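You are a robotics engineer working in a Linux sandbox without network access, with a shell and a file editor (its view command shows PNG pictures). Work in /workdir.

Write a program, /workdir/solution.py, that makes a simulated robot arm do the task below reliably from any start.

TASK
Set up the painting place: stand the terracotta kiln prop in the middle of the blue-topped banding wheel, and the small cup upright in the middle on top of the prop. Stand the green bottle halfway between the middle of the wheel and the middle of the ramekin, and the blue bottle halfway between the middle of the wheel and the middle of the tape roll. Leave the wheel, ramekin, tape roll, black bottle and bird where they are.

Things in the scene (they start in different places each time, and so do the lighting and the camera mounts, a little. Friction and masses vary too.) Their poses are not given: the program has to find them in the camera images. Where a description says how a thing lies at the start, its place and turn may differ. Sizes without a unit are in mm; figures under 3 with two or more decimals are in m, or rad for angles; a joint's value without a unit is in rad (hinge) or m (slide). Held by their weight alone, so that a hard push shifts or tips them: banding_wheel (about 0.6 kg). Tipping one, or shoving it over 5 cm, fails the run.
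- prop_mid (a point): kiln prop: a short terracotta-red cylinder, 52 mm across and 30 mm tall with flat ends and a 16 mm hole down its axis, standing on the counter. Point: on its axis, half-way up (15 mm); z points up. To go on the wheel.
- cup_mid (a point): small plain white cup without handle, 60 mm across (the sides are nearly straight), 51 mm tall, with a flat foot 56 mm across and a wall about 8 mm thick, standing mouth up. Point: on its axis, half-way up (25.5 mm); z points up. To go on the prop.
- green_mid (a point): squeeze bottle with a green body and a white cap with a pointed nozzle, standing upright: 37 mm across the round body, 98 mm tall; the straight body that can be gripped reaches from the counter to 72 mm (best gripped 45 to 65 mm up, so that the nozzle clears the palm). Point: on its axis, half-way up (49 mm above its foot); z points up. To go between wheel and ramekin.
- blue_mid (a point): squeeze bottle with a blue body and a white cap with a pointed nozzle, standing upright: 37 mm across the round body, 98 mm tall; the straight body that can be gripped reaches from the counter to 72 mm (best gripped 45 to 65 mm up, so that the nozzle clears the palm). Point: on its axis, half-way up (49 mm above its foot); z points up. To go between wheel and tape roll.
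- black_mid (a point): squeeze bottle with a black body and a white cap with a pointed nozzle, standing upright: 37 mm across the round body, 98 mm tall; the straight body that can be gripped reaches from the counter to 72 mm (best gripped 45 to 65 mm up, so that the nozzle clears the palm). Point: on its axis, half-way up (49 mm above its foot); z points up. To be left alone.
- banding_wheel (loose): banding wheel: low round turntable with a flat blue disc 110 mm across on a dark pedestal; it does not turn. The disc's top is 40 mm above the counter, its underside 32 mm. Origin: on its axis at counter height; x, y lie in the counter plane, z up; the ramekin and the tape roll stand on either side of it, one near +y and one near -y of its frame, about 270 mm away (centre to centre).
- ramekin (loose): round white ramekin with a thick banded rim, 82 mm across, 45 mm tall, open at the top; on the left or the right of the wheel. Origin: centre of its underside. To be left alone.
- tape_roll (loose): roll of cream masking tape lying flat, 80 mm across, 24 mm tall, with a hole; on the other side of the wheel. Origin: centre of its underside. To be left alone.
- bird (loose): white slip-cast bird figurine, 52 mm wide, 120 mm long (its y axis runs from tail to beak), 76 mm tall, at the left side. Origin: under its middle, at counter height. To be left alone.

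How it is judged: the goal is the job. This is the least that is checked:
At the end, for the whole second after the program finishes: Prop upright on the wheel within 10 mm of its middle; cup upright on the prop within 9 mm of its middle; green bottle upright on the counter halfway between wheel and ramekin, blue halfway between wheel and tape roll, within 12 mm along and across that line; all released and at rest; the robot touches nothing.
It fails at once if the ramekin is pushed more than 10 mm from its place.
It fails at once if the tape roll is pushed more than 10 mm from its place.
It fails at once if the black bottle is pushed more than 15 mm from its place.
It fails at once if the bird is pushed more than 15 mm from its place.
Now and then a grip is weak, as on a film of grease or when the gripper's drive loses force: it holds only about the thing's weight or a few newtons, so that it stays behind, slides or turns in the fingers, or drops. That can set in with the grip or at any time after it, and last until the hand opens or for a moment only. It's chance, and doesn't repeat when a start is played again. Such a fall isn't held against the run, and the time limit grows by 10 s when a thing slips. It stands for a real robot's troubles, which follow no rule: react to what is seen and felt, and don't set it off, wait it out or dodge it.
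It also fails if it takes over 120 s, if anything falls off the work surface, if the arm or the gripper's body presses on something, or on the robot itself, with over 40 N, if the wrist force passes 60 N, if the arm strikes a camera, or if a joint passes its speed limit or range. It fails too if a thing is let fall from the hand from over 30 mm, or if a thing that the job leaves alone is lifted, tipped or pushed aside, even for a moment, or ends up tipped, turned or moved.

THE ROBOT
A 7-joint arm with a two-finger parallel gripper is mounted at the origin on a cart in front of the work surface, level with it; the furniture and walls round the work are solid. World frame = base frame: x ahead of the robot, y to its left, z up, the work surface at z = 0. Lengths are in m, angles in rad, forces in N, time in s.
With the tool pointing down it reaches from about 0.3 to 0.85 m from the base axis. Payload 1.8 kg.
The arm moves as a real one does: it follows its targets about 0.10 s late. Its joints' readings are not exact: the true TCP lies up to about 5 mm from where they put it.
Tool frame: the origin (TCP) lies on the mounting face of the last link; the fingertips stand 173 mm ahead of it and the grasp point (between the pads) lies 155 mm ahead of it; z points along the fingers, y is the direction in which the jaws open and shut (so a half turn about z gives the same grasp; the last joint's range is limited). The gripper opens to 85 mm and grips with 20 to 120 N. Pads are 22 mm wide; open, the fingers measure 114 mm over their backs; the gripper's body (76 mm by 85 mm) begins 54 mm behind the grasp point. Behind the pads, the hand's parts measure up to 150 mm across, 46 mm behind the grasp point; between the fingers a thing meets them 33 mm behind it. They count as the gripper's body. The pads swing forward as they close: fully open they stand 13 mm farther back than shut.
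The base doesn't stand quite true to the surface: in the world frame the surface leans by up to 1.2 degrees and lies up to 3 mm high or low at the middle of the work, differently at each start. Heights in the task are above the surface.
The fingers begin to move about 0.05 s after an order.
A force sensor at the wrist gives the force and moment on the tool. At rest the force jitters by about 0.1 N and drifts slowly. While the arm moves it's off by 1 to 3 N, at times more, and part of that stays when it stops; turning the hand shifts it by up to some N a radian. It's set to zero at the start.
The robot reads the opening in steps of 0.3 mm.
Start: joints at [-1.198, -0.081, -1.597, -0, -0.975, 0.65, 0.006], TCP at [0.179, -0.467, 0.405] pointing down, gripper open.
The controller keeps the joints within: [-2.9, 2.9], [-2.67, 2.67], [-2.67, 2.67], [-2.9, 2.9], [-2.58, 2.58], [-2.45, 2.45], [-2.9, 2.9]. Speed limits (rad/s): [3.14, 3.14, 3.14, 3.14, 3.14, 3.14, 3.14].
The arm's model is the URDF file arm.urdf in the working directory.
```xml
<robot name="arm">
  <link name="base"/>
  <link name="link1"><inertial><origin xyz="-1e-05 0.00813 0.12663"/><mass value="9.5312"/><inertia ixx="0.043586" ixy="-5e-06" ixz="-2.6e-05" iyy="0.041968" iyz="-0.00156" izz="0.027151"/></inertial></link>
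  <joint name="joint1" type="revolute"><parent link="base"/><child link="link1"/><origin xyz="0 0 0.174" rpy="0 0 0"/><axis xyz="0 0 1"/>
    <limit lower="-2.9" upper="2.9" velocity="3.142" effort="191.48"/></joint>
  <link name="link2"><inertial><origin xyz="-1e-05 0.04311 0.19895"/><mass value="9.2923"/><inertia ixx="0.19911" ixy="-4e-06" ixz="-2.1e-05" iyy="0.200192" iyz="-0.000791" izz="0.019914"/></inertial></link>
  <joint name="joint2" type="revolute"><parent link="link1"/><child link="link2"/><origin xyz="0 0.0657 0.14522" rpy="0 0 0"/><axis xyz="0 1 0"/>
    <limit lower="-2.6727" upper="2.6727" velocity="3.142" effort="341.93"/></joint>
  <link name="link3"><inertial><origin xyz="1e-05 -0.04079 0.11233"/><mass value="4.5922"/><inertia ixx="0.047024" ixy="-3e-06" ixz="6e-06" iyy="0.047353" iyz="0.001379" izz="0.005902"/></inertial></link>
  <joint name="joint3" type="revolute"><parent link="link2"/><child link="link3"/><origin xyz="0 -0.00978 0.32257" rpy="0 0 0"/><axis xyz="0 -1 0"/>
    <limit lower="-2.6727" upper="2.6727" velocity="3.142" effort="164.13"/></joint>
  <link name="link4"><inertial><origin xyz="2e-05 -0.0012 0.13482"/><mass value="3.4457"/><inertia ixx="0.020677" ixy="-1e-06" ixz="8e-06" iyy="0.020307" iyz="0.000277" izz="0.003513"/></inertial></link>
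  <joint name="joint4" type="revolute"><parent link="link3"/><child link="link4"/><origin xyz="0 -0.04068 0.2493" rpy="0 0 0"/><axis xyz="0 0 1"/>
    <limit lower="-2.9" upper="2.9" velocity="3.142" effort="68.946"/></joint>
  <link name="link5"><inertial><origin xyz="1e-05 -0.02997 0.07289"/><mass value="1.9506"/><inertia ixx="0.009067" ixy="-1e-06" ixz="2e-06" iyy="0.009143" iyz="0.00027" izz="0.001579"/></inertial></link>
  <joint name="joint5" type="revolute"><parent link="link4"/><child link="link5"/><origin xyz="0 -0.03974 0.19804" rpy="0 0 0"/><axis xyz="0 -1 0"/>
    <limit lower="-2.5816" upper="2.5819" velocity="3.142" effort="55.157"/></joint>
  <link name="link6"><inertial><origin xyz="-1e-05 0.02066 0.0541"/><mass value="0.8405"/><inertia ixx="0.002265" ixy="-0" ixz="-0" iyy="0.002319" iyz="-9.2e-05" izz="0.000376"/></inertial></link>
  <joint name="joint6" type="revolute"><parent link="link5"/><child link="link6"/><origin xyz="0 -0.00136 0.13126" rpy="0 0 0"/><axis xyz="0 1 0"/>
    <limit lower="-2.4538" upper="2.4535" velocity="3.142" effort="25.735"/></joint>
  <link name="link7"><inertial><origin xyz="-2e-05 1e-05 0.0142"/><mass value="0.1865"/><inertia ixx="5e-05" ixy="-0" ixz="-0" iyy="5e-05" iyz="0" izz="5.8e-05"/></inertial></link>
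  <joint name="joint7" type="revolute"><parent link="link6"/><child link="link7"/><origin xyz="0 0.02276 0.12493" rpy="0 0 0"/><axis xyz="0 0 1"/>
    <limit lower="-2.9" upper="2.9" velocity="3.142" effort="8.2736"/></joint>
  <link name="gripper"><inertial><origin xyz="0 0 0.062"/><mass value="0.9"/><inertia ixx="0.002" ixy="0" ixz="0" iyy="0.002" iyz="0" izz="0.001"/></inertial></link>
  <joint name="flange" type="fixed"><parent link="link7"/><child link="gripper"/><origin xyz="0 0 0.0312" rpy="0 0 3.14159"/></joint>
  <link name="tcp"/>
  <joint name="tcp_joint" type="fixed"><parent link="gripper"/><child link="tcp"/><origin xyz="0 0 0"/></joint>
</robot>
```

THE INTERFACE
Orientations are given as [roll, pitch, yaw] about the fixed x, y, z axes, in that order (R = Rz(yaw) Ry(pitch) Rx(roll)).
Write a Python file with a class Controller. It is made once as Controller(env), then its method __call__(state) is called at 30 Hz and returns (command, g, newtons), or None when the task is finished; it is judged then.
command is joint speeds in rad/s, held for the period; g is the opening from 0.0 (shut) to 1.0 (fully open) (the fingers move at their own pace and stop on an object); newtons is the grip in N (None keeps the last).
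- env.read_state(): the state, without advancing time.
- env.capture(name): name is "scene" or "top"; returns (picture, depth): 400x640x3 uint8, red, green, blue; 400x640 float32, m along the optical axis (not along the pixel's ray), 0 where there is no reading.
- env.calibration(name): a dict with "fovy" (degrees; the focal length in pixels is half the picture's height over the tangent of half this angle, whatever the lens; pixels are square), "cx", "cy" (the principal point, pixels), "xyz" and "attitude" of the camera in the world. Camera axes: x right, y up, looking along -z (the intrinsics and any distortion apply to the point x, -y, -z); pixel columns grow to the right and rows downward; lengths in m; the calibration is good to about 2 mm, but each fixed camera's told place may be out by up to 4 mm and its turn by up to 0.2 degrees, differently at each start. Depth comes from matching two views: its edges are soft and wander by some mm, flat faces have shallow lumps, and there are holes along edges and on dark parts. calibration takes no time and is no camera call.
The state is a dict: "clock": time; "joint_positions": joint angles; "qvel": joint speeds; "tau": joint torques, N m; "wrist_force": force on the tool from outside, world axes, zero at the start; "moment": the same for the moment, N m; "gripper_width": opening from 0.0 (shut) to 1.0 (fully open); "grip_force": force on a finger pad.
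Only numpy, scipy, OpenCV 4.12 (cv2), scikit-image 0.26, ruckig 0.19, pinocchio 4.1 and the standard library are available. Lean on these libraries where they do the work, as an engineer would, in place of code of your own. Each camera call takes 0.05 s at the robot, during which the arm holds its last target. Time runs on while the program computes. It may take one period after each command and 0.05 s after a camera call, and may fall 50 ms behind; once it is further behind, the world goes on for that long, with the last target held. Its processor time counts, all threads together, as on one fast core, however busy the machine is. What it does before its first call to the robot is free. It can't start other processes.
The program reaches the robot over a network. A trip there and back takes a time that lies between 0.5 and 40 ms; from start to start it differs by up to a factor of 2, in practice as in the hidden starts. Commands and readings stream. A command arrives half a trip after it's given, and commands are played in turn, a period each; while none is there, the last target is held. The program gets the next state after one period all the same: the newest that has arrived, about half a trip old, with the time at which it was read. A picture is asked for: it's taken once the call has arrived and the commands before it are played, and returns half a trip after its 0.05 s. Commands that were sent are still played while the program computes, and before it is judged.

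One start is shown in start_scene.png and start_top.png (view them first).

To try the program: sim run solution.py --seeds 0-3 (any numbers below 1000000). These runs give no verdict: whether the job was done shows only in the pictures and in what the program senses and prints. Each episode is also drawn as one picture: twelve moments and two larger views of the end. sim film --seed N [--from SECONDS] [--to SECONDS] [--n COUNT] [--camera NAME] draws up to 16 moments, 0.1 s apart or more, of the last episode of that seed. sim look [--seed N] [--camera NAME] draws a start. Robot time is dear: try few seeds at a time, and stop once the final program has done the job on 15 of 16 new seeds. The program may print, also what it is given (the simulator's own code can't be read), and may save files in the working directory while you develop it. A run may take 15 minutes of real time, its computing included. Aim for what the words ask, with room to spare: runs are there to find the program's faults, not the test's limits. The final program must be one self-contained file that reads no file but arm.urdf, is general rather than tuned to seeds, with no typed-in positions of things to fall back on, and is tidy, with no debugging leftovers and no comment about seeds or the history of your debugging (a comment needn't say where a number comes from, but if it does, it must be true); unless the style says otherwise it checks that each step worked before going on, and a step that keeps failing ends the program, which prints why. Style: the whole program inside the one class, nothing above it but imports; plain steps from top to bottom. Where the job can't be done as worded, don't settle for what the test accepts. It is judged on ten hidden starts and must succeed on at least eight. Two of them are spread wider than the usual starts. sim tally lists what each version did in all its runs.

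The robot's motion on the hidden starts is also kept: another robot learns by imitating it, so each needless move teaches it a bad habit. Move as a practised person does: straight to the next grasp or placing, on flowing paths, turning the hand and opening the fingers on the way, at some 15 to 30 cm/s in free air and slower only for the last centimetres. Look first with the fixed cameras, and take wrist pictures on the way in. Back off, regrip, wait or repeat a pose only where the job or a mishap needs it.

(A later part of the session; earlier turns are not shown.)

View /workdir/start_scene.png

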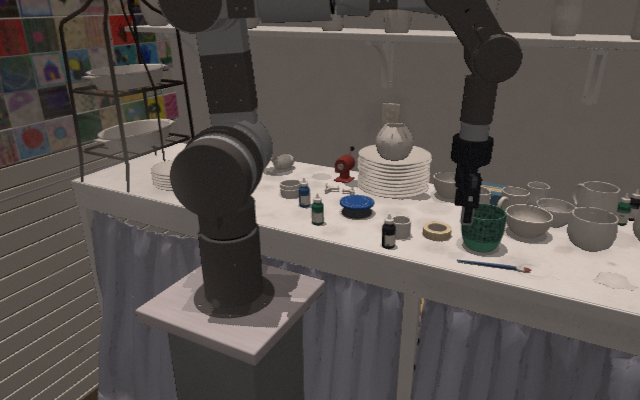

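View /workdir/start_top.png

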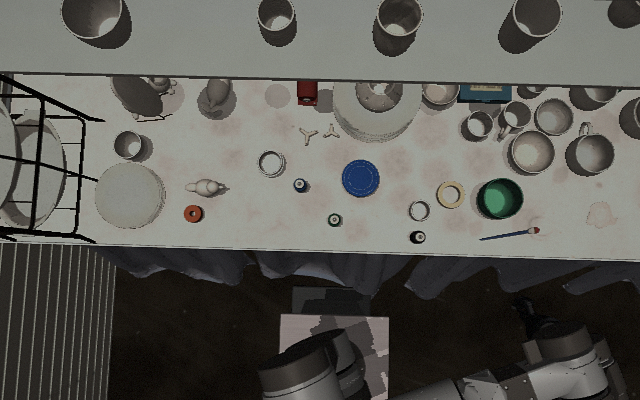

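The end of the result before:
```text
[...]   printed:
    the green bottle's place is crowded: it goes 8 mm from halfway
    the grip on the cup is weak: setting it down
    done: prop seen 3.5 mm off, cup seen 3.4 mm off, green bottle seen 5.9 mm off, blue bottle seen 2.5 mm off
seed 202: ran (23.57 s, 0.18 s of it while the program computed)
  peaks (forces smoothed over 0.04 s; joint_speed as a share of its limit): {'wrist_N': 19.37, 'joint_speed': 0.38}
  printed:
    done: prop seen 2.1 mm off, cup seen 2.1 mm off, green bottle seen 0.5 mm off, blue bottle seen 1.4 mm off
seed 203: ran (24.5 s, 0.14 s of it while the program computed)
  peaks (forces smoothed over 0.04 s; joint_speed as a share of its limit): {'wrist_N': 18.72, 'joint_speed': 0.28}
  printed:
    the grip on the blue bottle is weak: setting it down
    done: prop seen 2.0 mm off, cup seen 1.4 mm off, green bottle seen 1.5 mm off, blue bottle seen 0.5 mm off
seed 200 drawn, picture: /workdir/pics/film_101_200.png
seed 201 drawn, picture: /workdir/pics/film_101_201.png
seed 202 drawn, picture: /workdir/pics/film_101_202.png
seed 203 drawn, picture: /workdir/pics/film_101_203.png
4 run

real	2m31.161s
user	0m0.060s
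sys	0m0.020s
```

View /workdir/pics/film_101_200.png

View /workdir/pics/film_101_201.png

View /workdir/pics/film_101_202.png

View /workdir/pics/film_101_203.png

```bash
cd /workdir && sed -n 284,596p solution.py; cat moved.py
```

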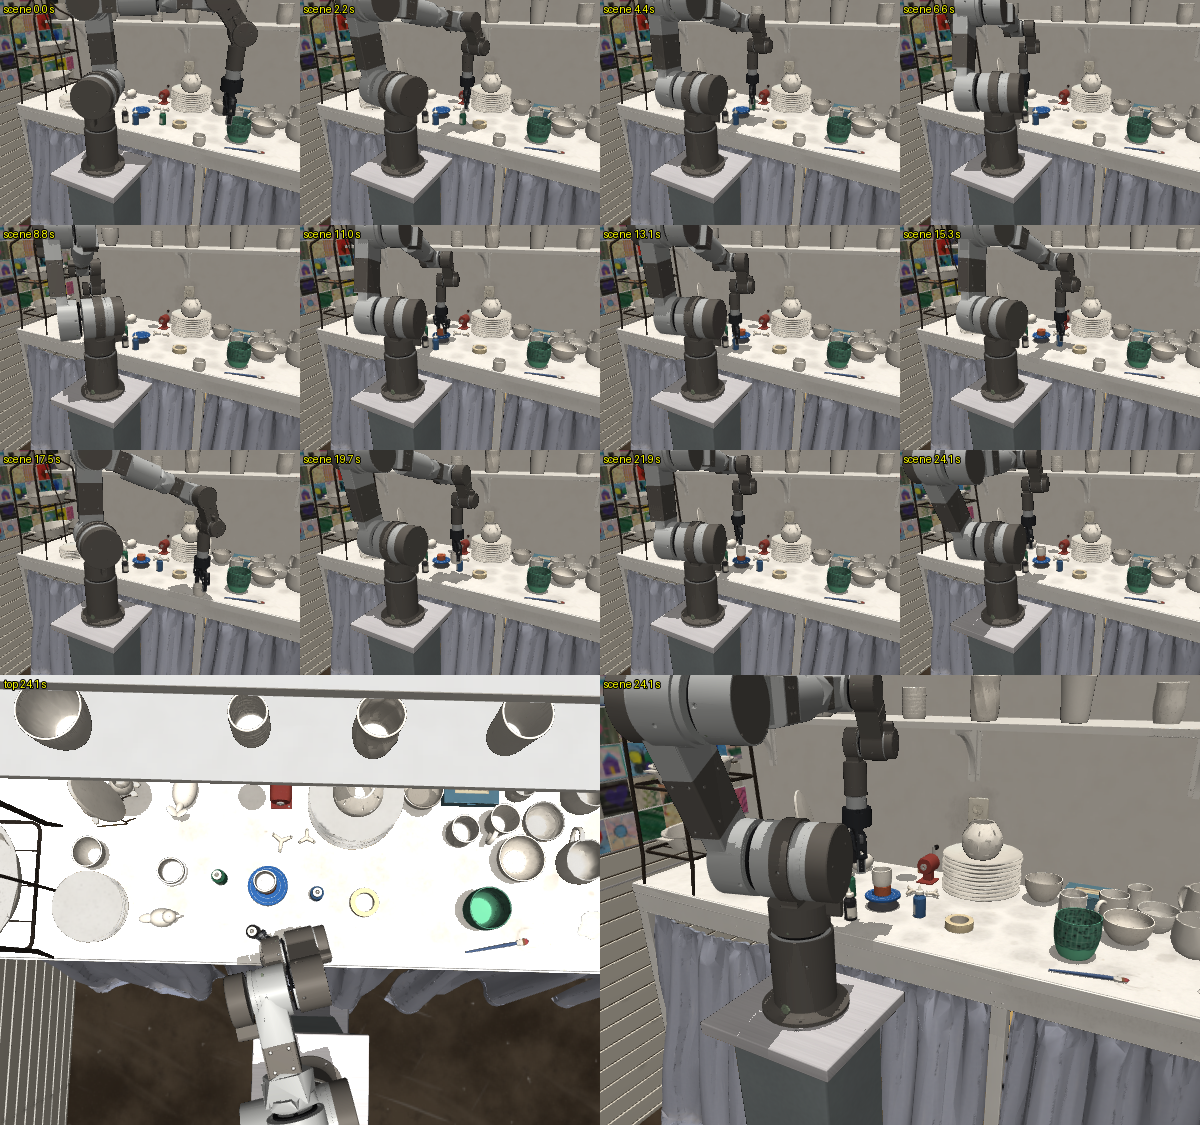

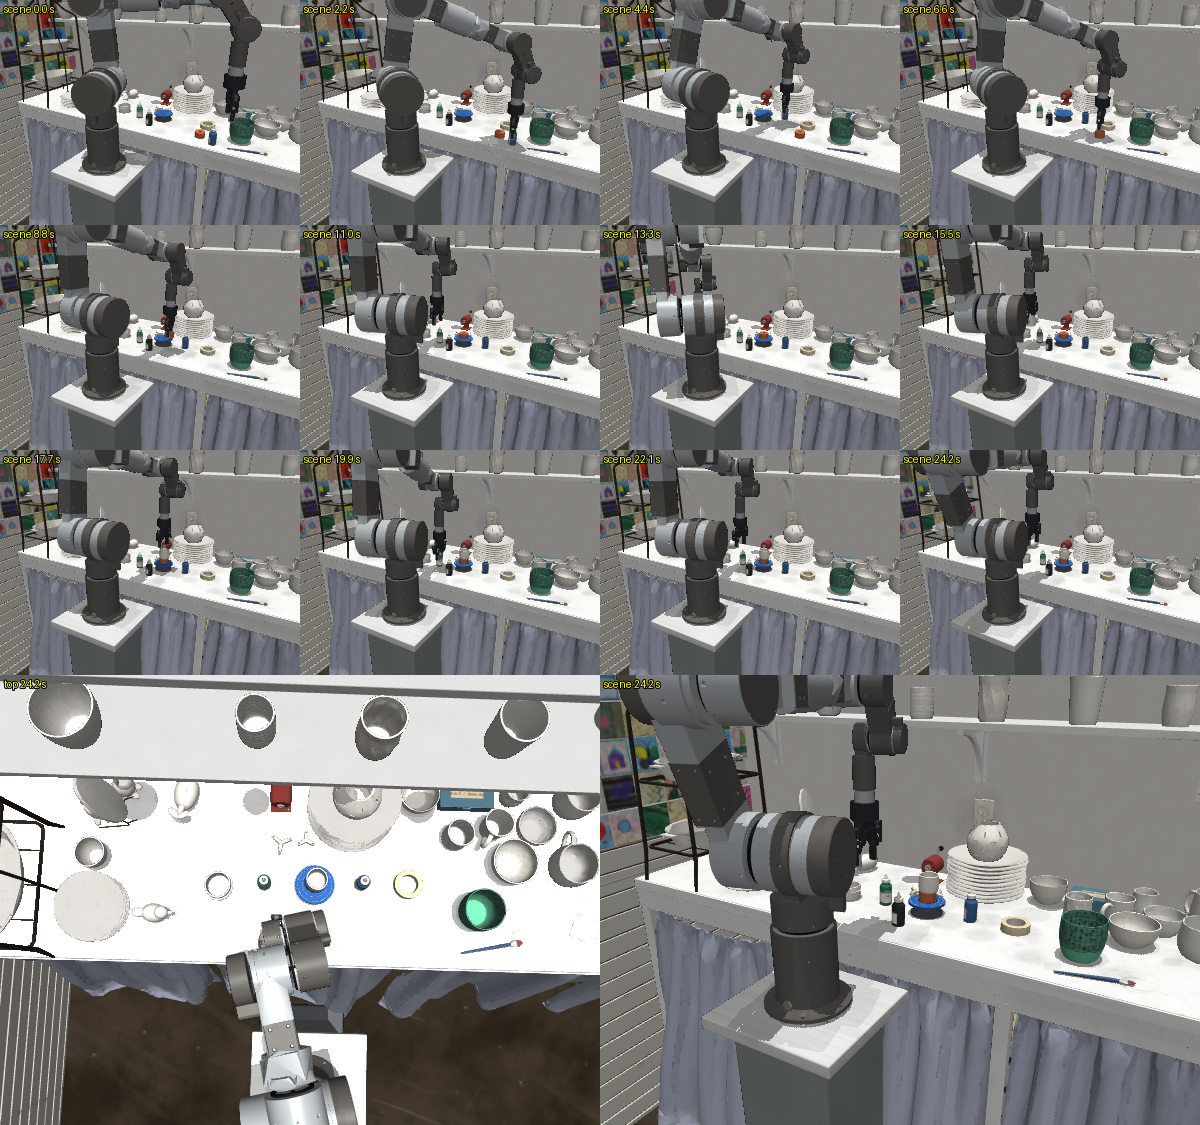

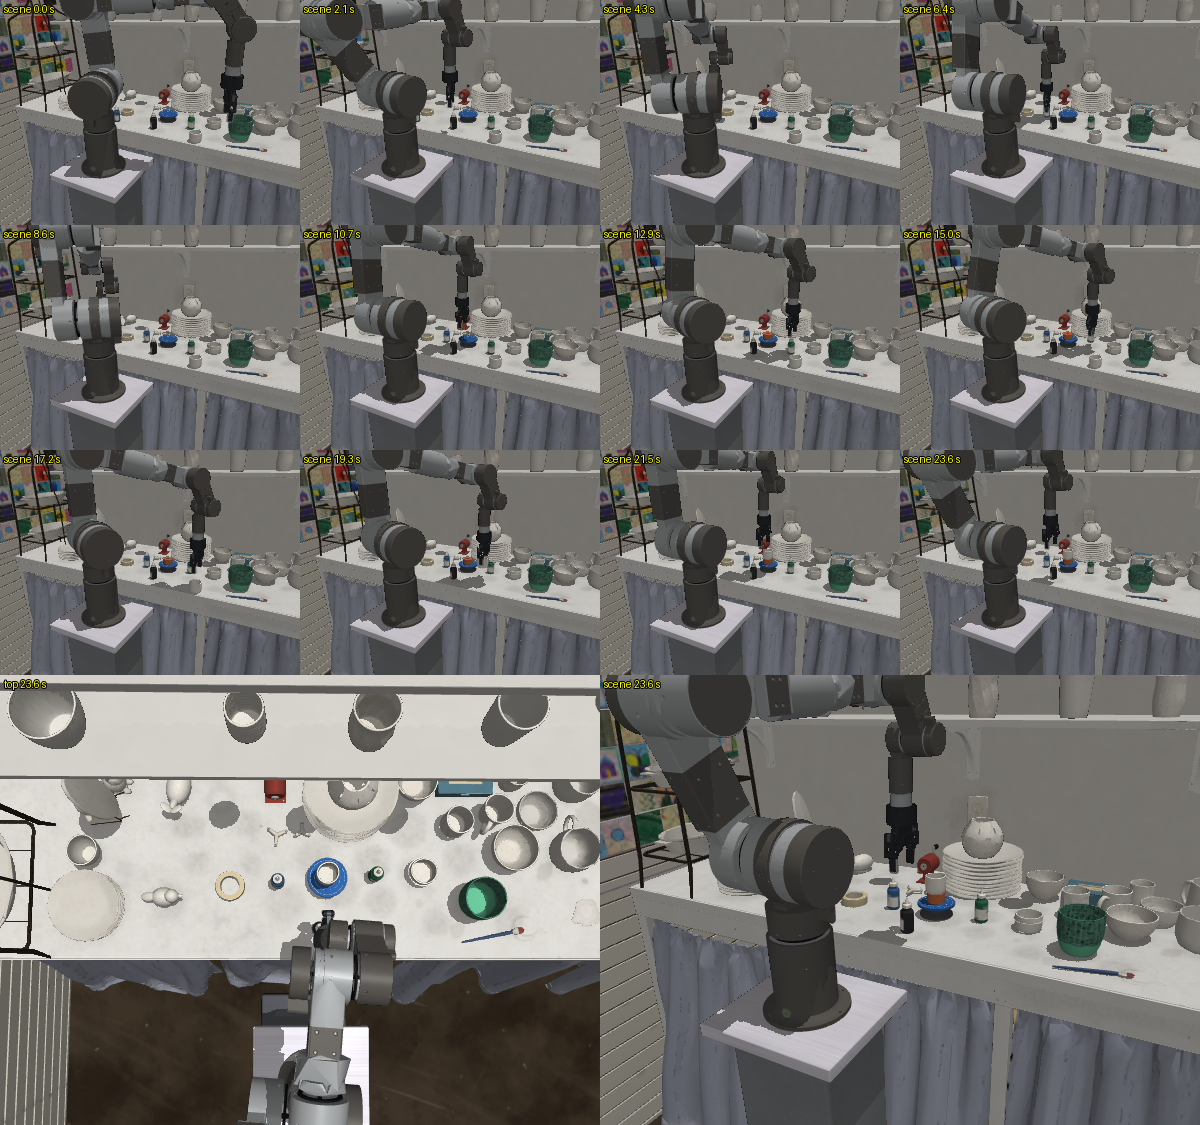

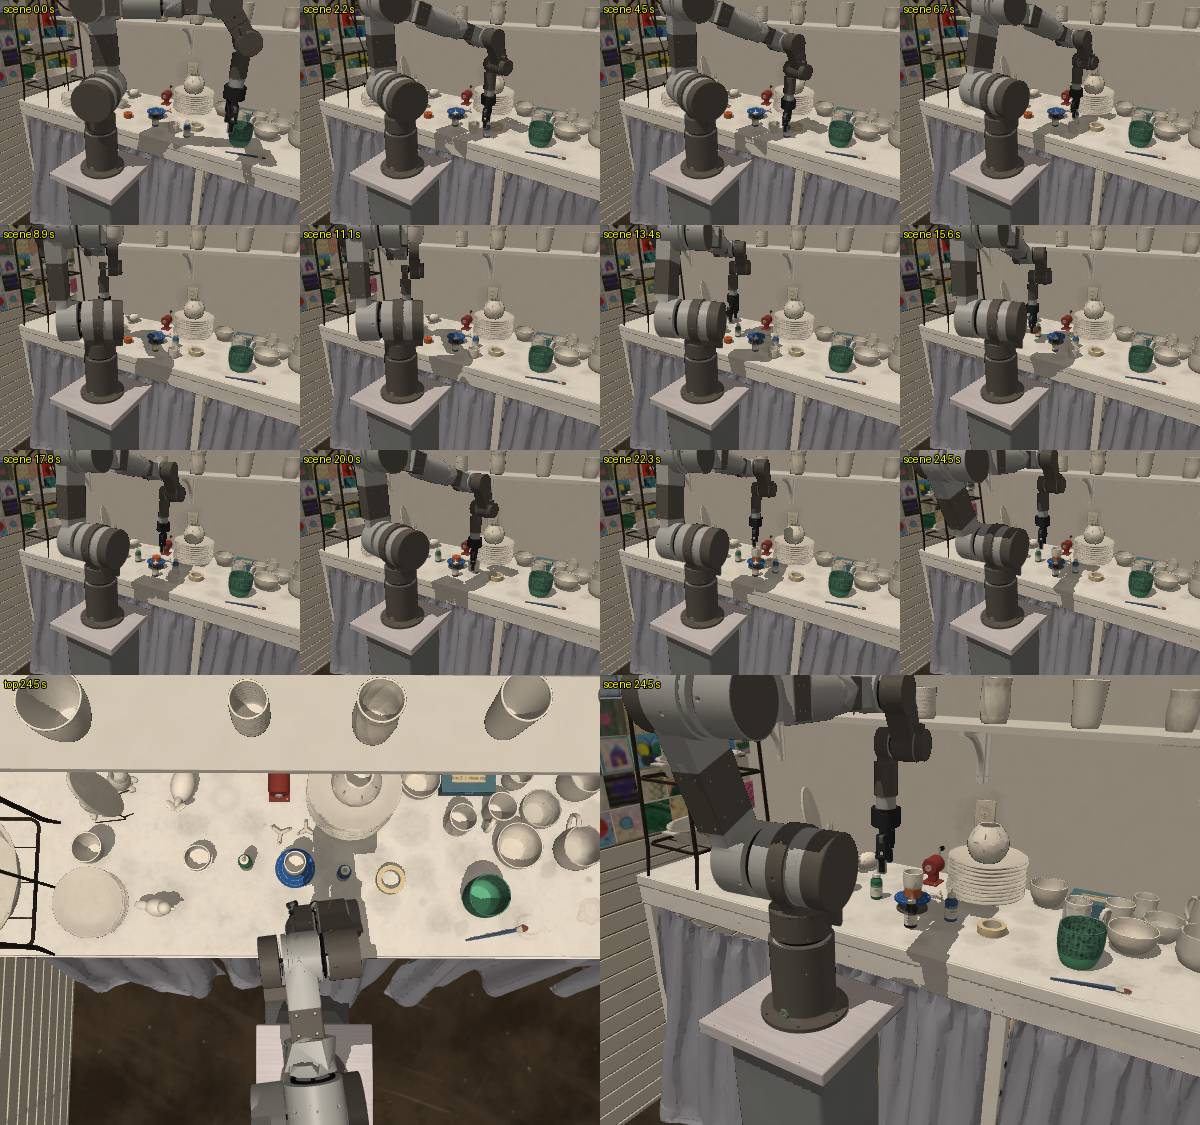

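```text
    def carry(self, name, end, turn, wary=False, probe=0.010):
        """Carries the held thing to a hand pose and lowers it, up to `probe` further, until it stands.

        Returns "down", "aloft" (nothing felt under it), "lost" or "weak" (the hand has stopped).
        When wary, it expects a weak grip, and the thing to hang low in the fingers.
        """
        thing = self.THINGS[name]
        lowest = end - probe * self.UP
        if wary and self.is_over(end, 0.03) and np.allclose(turn, self.rotation, atol=0.2):
            path = self.line(lowest)
        else:
            path = self.route(lowest, turn, 2 * thing["radius"], held=name, hang=0.03 * wary)
        arrive = [(max(0.04, self.clear_height(name, end) - lowest[2] + 0.01), 0.08),
                  (0.06, 0.05) if wary else (probe + 0.006, self.TOUCH_SPEED)]
        forces, weakened = [], wary
        for command in itertools.chain(self.follow(path, turn, leave=[(0.025, 0.13)], arrive=arrive), self.wait(0.07)):
            yield command
            if self.width() < thing["neck"]:
                yield from self.brake()
                return "lost"
            arriving = self.is_over(end, 0.005) and self.share > 0.5
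            if self.state["grip_force"] < self.WEAK_GRIP:
                weakened = True
                if not wary and not arriving:
                    yield from self.brake()
                    return "weak"
            forces.append(self.state["wrist_force"][2])
            touch = min(np.median(forces[-20:]), self.unloaded + 1) + self.TOUCH_FORCE
            if (arriving or wary) and forces[-1] > touch:
                yield from self.wait(0.07)
                if self.state["wrist_force"][2] > touch:
                    return "down"
        # A weak grip lets the thing slide up in the fingers before its standing can be felt.
        return "down" if weakened else "aloft"

    def let_go(self, opening):
        clear = min(self.width() + 0.014, opening - 0.004)
        self.opening = opening
        yield from self.wait(0.5, until=lambda: self.width() > clear)

    def turn_over(self, name, spot):
        """Gives a fallen thing a quarter turn towards upright with a leaning hand, and puts it on a spot.

        Where a leaning hand has no room, the thing is only moved there and laid the handy way round.
        """
        print(f"the {name} has fallen over")
        thing, axis = self.THINGS[name], self.fallen[name]
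        heights = [thing["radius"], thing["height"] / 2]  # of its middle, before and after the turn
        leans = [axis]
        if axis[2]:
            heights.reverse()
            leans = Rotation.from_euler("z", np.arange(0, 360, 45), degrees=True).apply([1, 0, 0])
        middle = self.at[name] + heights[0] * self.UP
        options = []
        for lean, pitch, flip in itertools.product(leans, (45, 30, 60, 0), (1, -1)):
            hinge = np.cross(lean, self.UP)
            upright = np.c_[np.cross(flip * hinge, -self.UP), flip * hinge, -self.UP]
            turn = Rotation.from_rotvec(-hinge * pitch, degrees=True).as_matrix() @ upright
            hold = 0.009 * self.UP + (thing["grip"] - thing["height"] / 2) * lean
            options.append((middle + hold, turn, 0.015 * (pitch == 0) + 0.002 * (pitch != 45), lean, pitch))
        grasp, turn, _, lean, pitch = self.best_pose(name, options)
        path = self.route(grasp, turn, self.wide(name))
        if not ((yield from self.reach(name, path, turn)) and (yield from self.grip(name))):
            return

        quarter = Rotation.from_rotvec(np.cross(lean, self.UP) * (90 if pitch else 0), degrees=True)
        options = []
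        for yaw in range(0, 360, 20):
            swing = Rotation.from_euler("z", yaw, degrees=True) * quarter
            end = spot + heights[pitch > 0] * self.UP + swing.apply(grasp - middle)
            new_axis = swing.apply(axis)
            options.append((end, swing.as_matrix() @ turn, 0.02 * abs(new_axis[0]), new_axis))
        end, end_turn, _, new_axis = self.best_pose(name, options)
        if (yield from self.carry(name, end, end_turn)) == "weak":
            print(f"the grip on the {name} is weak: setting it down")
            if self.share < 0.1:
                end, end_turn, spot, new_axis = grasp, turn, self.at[name], axis
            yield from self.carry(name, end, end_turn, wary=True, probe=0.0 if end is grasp else 0.010)
        yield from self.let_go(self.wide(name))
        self.at[name], self.fallen[name] = spot, new_axis.round(6)
        if new_axis[2] > 0.5:
            del self.fallen[name]

    def withdraw(self, x):
        """Takes the hand up and back until the top camera sees what stands at x and beyond."""
        end = max(x - 0.17, 0.25) * self.outwards(self.position) + 0.2 * self.UP
        turn = self.pointing_down(np.zeros(1))[0]
        yield from self.follow(self.route(end, turn, self.opening), turn)

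    def take_stock(self):
        """Finds the movable things anew, and watches a fallen one until it has stopped rolling."""
        self.find_again()
        for _ in range(self.TRIES if self.fallen else 0):
            before = dict(self.at)
            yield from self.wait(0.3)
            self.find_again()
            if all(np.linalg.norm(self.at[name] - before[name]) < 0.007 for name in self.fallen):
                break

    # ---------------------------------------------------------------- seeing

    def survey(self):
        """Finds the counter, the things on it and the clutter round them."""
        lens = self.env.calibration("top")
        shots = [self.env.capture("top") for _ in range(3)]
        rows, columns = shots[0][1].shape
        focal = rows / 2 / np.tan(np.radians(lens["fovy"]) / 2)
        self.intrinsics = np.array([[focal, 0, lens["cx"]], [0, focal, lens["cy"]], [0, 0, 1]])
        axes = Rotation.from_euler("xyz", lens["attitude"]).as_matrix() * [1, -1, -1]
        pixels = np.dstack([*np.meshgrid(np.arange(columns), np.arange(rows)), np.ones((rows, columns))])
        rays = pixels @ (axes @ np.linalg.inv(self.intrinsics)).T

        points = (lens["xyz"] + rays[::3, ::3] * shots[0][1][::3, ::3, None]).reshape(-1, 3)
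        points = points[self.in_reach(points[:, 0], points[:, 1]) & (abs(points[:, 2]) < 0.03)]
        design, plane = np.c_[points[:, :2], np.ones(len(points))], np.zeros(3)
        for band in (0.03, 0.012, 0.008, 0.006):
            flat = abs(design @ plane - points[:, 2]) < band
            plane = np.linalg.lstsq(design[flat], points[flat, 2], rcond=None)[0]
        self.edge = np.percentile(points[flat, 0], 1)
        self.lean = Rotation.from_rotvec([plane[1], -plane[0], 0]).as_matrix()
        self.eye = self.lean.T @ (lens["xyz"] - plane[2] * self.UP)
        self.axes = self.lean.T @ axes
        self.rays = np.float32(rays @ self.lean)
        # The camera's height is less sure than the counter's, so the arm trusts only part of the level it reads.
        level = plane @ design[flat].mean(0)
        self.origin = (plane[2] - level + np.clip(0.3 * level, -0.002, 0.002)) * self.UP
        self.position, self.rotation = self.hand_pose(self.q)

        self.look(shots)
        self.clutter = np.zeros((0, 4))
        for name in self.THINGS:
            misfit, foot = self.find(name)
            if misfit > 1:
                raise self.Stop(f"can't find the {name}")
            self.at[name] = foot
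        for name in self.BOTTLES.values():
            if not 0.2 < np.linalg.norm(self.at[name] - self.at["wheel"]) < 0.34:
                raise self.Stop(f"what looks like the {name} doesn't stand beside the wheel")
        self.map_clutter()

    def check_placed(self):
        """Measures the things put down of late, as far as the arm leaves them in view. False if one is gone."""
        names = [name for name in self.MOVABLE if name in self.unchecked and not self.under_cup(name)]
        if names:
            self.look()
        for name in names:
            foot, thing = self.at[name], self.THINGS[name]
            half = thing["radius"] + 0.02
            hidden = self.plan_view(self.heights, foot - half, (21, 21), half / 10, foot[2] + thing["height"]).max() > 0.2
            misfit, foot = self.find(name, foot, 0.02)
            if misfit < (0.7 if hidden else 1):
                self.at[name] = foot
                self.unchecked.remove(name)
            elif not hidden:
                return False
        return True

    def find_again(self):
        """Finds the movable things anew: where they should be, else on the wheel or the counter, or fallen."""
        self.look([self.env.capture("top") for _ in range(3)])
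        for name in ("cup", "prop", *self.BOTTLES):
            if self.under_cup(name):
                continue
            self.unchecked.discard(name)
            finds = [(*self.find(name, self.at[name], 0.02), None)]
            if finds[0][0] > 0.8:
                places = [(None, None), (self.goal("prop"), 0.05)] + [(self.goal("cup"), 0.03)] * (name == "cup")
                finds += [(*self.find(name, *place), None) for place in places] + self.find_fallen(name)
            misfit, self.at[name], axis = min(finds, key=lambda found: found[0])
            if misfit > 1:
                raise self.Stop(f"can't find the {name} any more")
            # The ends of a lying cup or prop look alike: keep the way it was laid, or take the top to face the robot.
            likely = self.fallen.pop(name, -self.at[name])
            if axis is not None:
                self.fallen[name] = -axis if name not in self.BOTTLES and not axis[2] and axis @ likely < 0 else axis

    def under_cup(self, name):
        """Whether this is the prop, out of sight under the cup."""
        return name == "prop" and self.at["cup"][2] > self.goal("prop")[2]

    @staticmethod
    def in_reach(x, y):
        return (x > 0.3) & (np.hypot(x, y) < 0.85)

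    def look(self, shots=None):
        """Takes a top picture and keeps its heights, and its colours relative to the counter's."""
        shots = shots or [self.env.capture("top")]
        depth = sum(shot[1] for shot in shots)
        count = sum(np.float32(shot[1] > 0) for shot in shots)
        nearby = cv2.blur(depth, (5, 5)) / np.maximum(cv2.blur(count, (5, 5)), 1e-6)
        depth = np.where(count > 0, depth / np.maximum(count, 1), nearby)
        self.heights = cv2.medianBlur(np.float32(self.eye[2]) + self.rays[..., 2] * depth, 3)
        picture = sum(np.float32(shot[0]) for shot in shots)
        self.colours = picture / np.median(picture[::4, ::4][abs(self.heights[::4, ::4]) < 0.005], axis=0)

    def plan_view(self, image, corner, shape, cell, height):
        """Resamples a top picture on a level grid whose rows follow x and whose columns follow y."""
        grid = np.c_[[0, cell, 0], [cell, 0, 0], np.r_[corner[:2], height] - self.eye]
        return cv2.warpPerspective(image, self.intrinsics @ self.axes.T @ grid, shape[::-1],
                                   flags=cv2.INTER_LINEAR | cv2.WARP_INVERSE_MAP)

    @staticmethod
    def offsets(reach, cell):
        """Each cell's x and y from the middle of a square template."""
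        steps = np.arange(-round(reach / cell), round(reach / cell) + 1) * cell
        return np.meshgrid(steps, steps, indexing="ij")

    def tint(self, name, colours):
        """How surely, from 0 to 1, each pixel has the thing's colour, or, for a thing without one, none."""
        weights, brightness = self.THINGS[name]["tint"], colours @ np.ones(3, np.float32) + 0.3
        if weights is None:
            return np.clip(2 - 12 * abs(colours[..., 0] - colours[..., 2]) / brightness, 0, 1)
        return np.clip(colours @ np.float32(weights) / brightness, 0, 1)

    def match(self, name, relief, region, tinted, height, near=None, within=None):
        """Slides a template of 3 mm cells over the counter, or round a given place: (misfit, position).

        The template is a relief, compared within a region, and a mask of what has the thing's colour.
        A misfit under 1 counts as a find.
        """
        cell, pad = 0.003, len(relief) // 2
        corner, shape = np.array([0.3, -0.7]), (170, 467)
        if near is not None:
            corner, shape = near[:2] - within, (round(2 * within / cell) + 1,) * 2
        view = (corner - pad * cell, (shape[0] + 2 * pad, shape[1] + 2 * pad), cell, height)

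        step = np.ptp(relief)
        relief = ndimage.gaussian_filter(np.float32(relief), 0.005 / cell)
        heights = np.clip(self.plan_view(self.heights, *view), 0, 0.2)
        squares = cv2.matchTemplate(heights, relief, cv2.TM_SQDIFF, mask=np.float32(region))
        standing_out = np.sqrt(np.mean((relief[region] - relief[0, 0]) ** 2))
        allowed = min(0.65 * standing_out, 0.006 + 0.16 * step)
        misfit = np.sqrt(np.maximum(squares, 0) / region.sum()) / allowed
        tint = self.tint(name, self.plan_view(self.colours, *view))
        misfit += np.maximum(0, 1.2 - 2 * cv2.matchTemplate(tint, np.float32(tinted / tinted.sum()), cv2.TM_CCORR))

        x, y = corner[:, None, None] + np.indices(shape) * cell
        misfit[~self.in_reach(x, y)] = np.inf
        if near is None:
            taken = np.zeros(shape, np.uint8)
            for column in self.obstacles(name):
                row, place = np.round((column[:2] - corner) / cell).astype(int).tolist()
                cv2.circle(taken, (place, row), round(max(column[2], 0.008) / cell), 1, -1)
            misfit[taken > 0] = np.inf
        best = np.unravel_index(misfit.argmin(), shape)
        return misfit[best], np.array([x[best], y[best], 0.0])

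    def find(self, name, near=None, within=None):
        """Looks for the thing upright, on the counter or round a given foot: (misfit, foot)."""
        thing, base = self.THINGS[name], 0.0 if near is None else near[2]
        inner, outer, height = thing["ring"]
        is_bottle = "bottle" in name

        # Roughly, by its relief and colour.
        r = np.hypot(*self.offsets(thing["radius"] + 0.009, 0.003))
        relief = np.full(r.shape, min(base, self.THINGS["wheel"]["height"]))
        for radius, top in thing["relief"]:
            relief[r <= radius] = base + top
        tinted = (r > outer) & (r <= thing["radius"]) if is_bottle else (r < outer) & (relief > base)
        misfit, centre = self.match(name, relief, r <= r[0].min(), tinted, base + height, near, within)

        # Exactly, by the edges of its ring, as depth edges wander.
        cell = 0.0005
        x, y = self.offsets(0.010, cell)
        r = np.hypot(*self.offsets(outer + 0.004, cell))
        pad = len(r) // 2 + len(x) // 2
        colours = self.plan_view(self.colours, centre - pad * cell, (2 * pad + 1,) * 2, cell, base + height)
        bright = is_bottle or not thing["tint"]
        tone = colours @ np.ones(3, np.float32) if bright else self.tint(name, colours)
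        ring = np.float32((r >= inner) & (r <= outer))
        beside = np.float32((r >= inner - 0.004) & (r <= outer + 0.004)) - ring
        contrast = cv2.matchTemplate(tone, ring / ring.sum() - beside / beside.sum(), cv2.TM_CCORR)
        if bright and not is_bottle:
            contrast *= np.exp(-(x**2 + y**2) / (2 * 0.008**2))  # a white rim is faint: favour the rough place
        best = np.unravel_index(contrast.argmax(), contrast.shape)
        return misfit, centre + [x[best], y[best], base]

    def find_fallen(self, name):
        """Looks for the thing lying on the counter, or the cup upside down: a list of (misfit, position, axis)."""
        thing, is_bottle = self.THINGS[name], name in self.BOTTLES
        radius, length = thing["radius"], thing["height"]
        x, y = self.offsets(np.hypot(radius, length / 2) + 0.009, 0.003)
        sections = [(radius, 0.076), (0.012, 0.086), (0.004, length)] if is_bottle else [(radius, length)]
        finds = []
        for angle in np.radians(np.arange(0, 360 if is_bottle else 180, 12)):
            axis = np.array([np.cos(angle), np.sin(angle), 0.0])
            along, across = x * axis[0] + y * axis[1] + length / 2, abs(y * axis[0] - x * axis[1])
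            relief = np.zeros(x.shape)
            for r, end in sections[::-1]:
                part = (along > 0) & (along < end) & (across < r)
                relief[part] = radius + np.sqrt(r**2 - across[part] ** 2)
            region = (abs(along - length / 2) < length / 2 + 0.012) & (across < radius + 0.012)
            # A label may hide the colour of a bottle's lower half.
            tinted = (relief > 0) & ((along > 0.05) & (along < 0.072) if is_bottle else True)
            finds.append((*self.match(name, relief, region, tinted, 1.6 * radius), axis))
        if name == "cup":
            r = np.hypot(x, y)
            finds.append((*self.match(name, length * (r < radius), r < radius + 0.012, r < radius, length), -self.UP))
        return finds

    def map_clutter(self):
        """Keeps all that stands on the counter besides the known things, as columns (x, y, radius, height)."""
        raised = (self.heights > 0.012) & (self.heights < 0.35)
        points = self.eye + self.rays[raised] * ((self.heights[raised] - self.eye[2]) / self.rays[raised, 2])[:, None]
        keep = self.in_reach(points[:, 0], points[:, 1])
        for name, foot in self.at.items():
            keep &= np.linalg.norm(points[:, :2] - foot[:2], axis=1) > self.THINGS[name]["radius"] + 0.014
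        points = points[keep][np.argsort(-points[keep, 2])]
        points = points[np.unique(np.round(points[:, :2] / 0.008), axis=0, return_index=True)[1]]
        # Thin tips and rims read low in the depth picture, so the columns are made taller.
        self.clutter = np.c_[points[:, :2], np.full(len(points), 0.002), points[:, 2] + 0.012]

    # ---------------------------------------------------------------- planning
import pickle,sys,numpy as np,cv2
from off import *
t=[]
for s in sys.argv[1:]:
    d=pickle.load(open(f'logs/r{s}.pkl','rb'));c=Controller(Env(d));c.survey();c.look([d['shots'][-1][2]])
    print(s,[(n,((c.find(n,c.at[n],.02)[1]-c.at[n])*1000).round(1)[:2]) for n in('black bottle','ramekin','tape roll')],np.linalg.norm(d['at']['green bottle']-c.at['black bottle'])-.037)
    t.append(cv2.resize(np.hstack([d['shots'][0][2][0][110:270,170:470],d['shots'][-1][2][0][110:270,170:470]]),None,fx=2.5,fy=2.5,interpolation=cv2.INTER_CUBIC))
cv2.imwrite('a.png',np.vstack(t[:3])[...,::-1])
```

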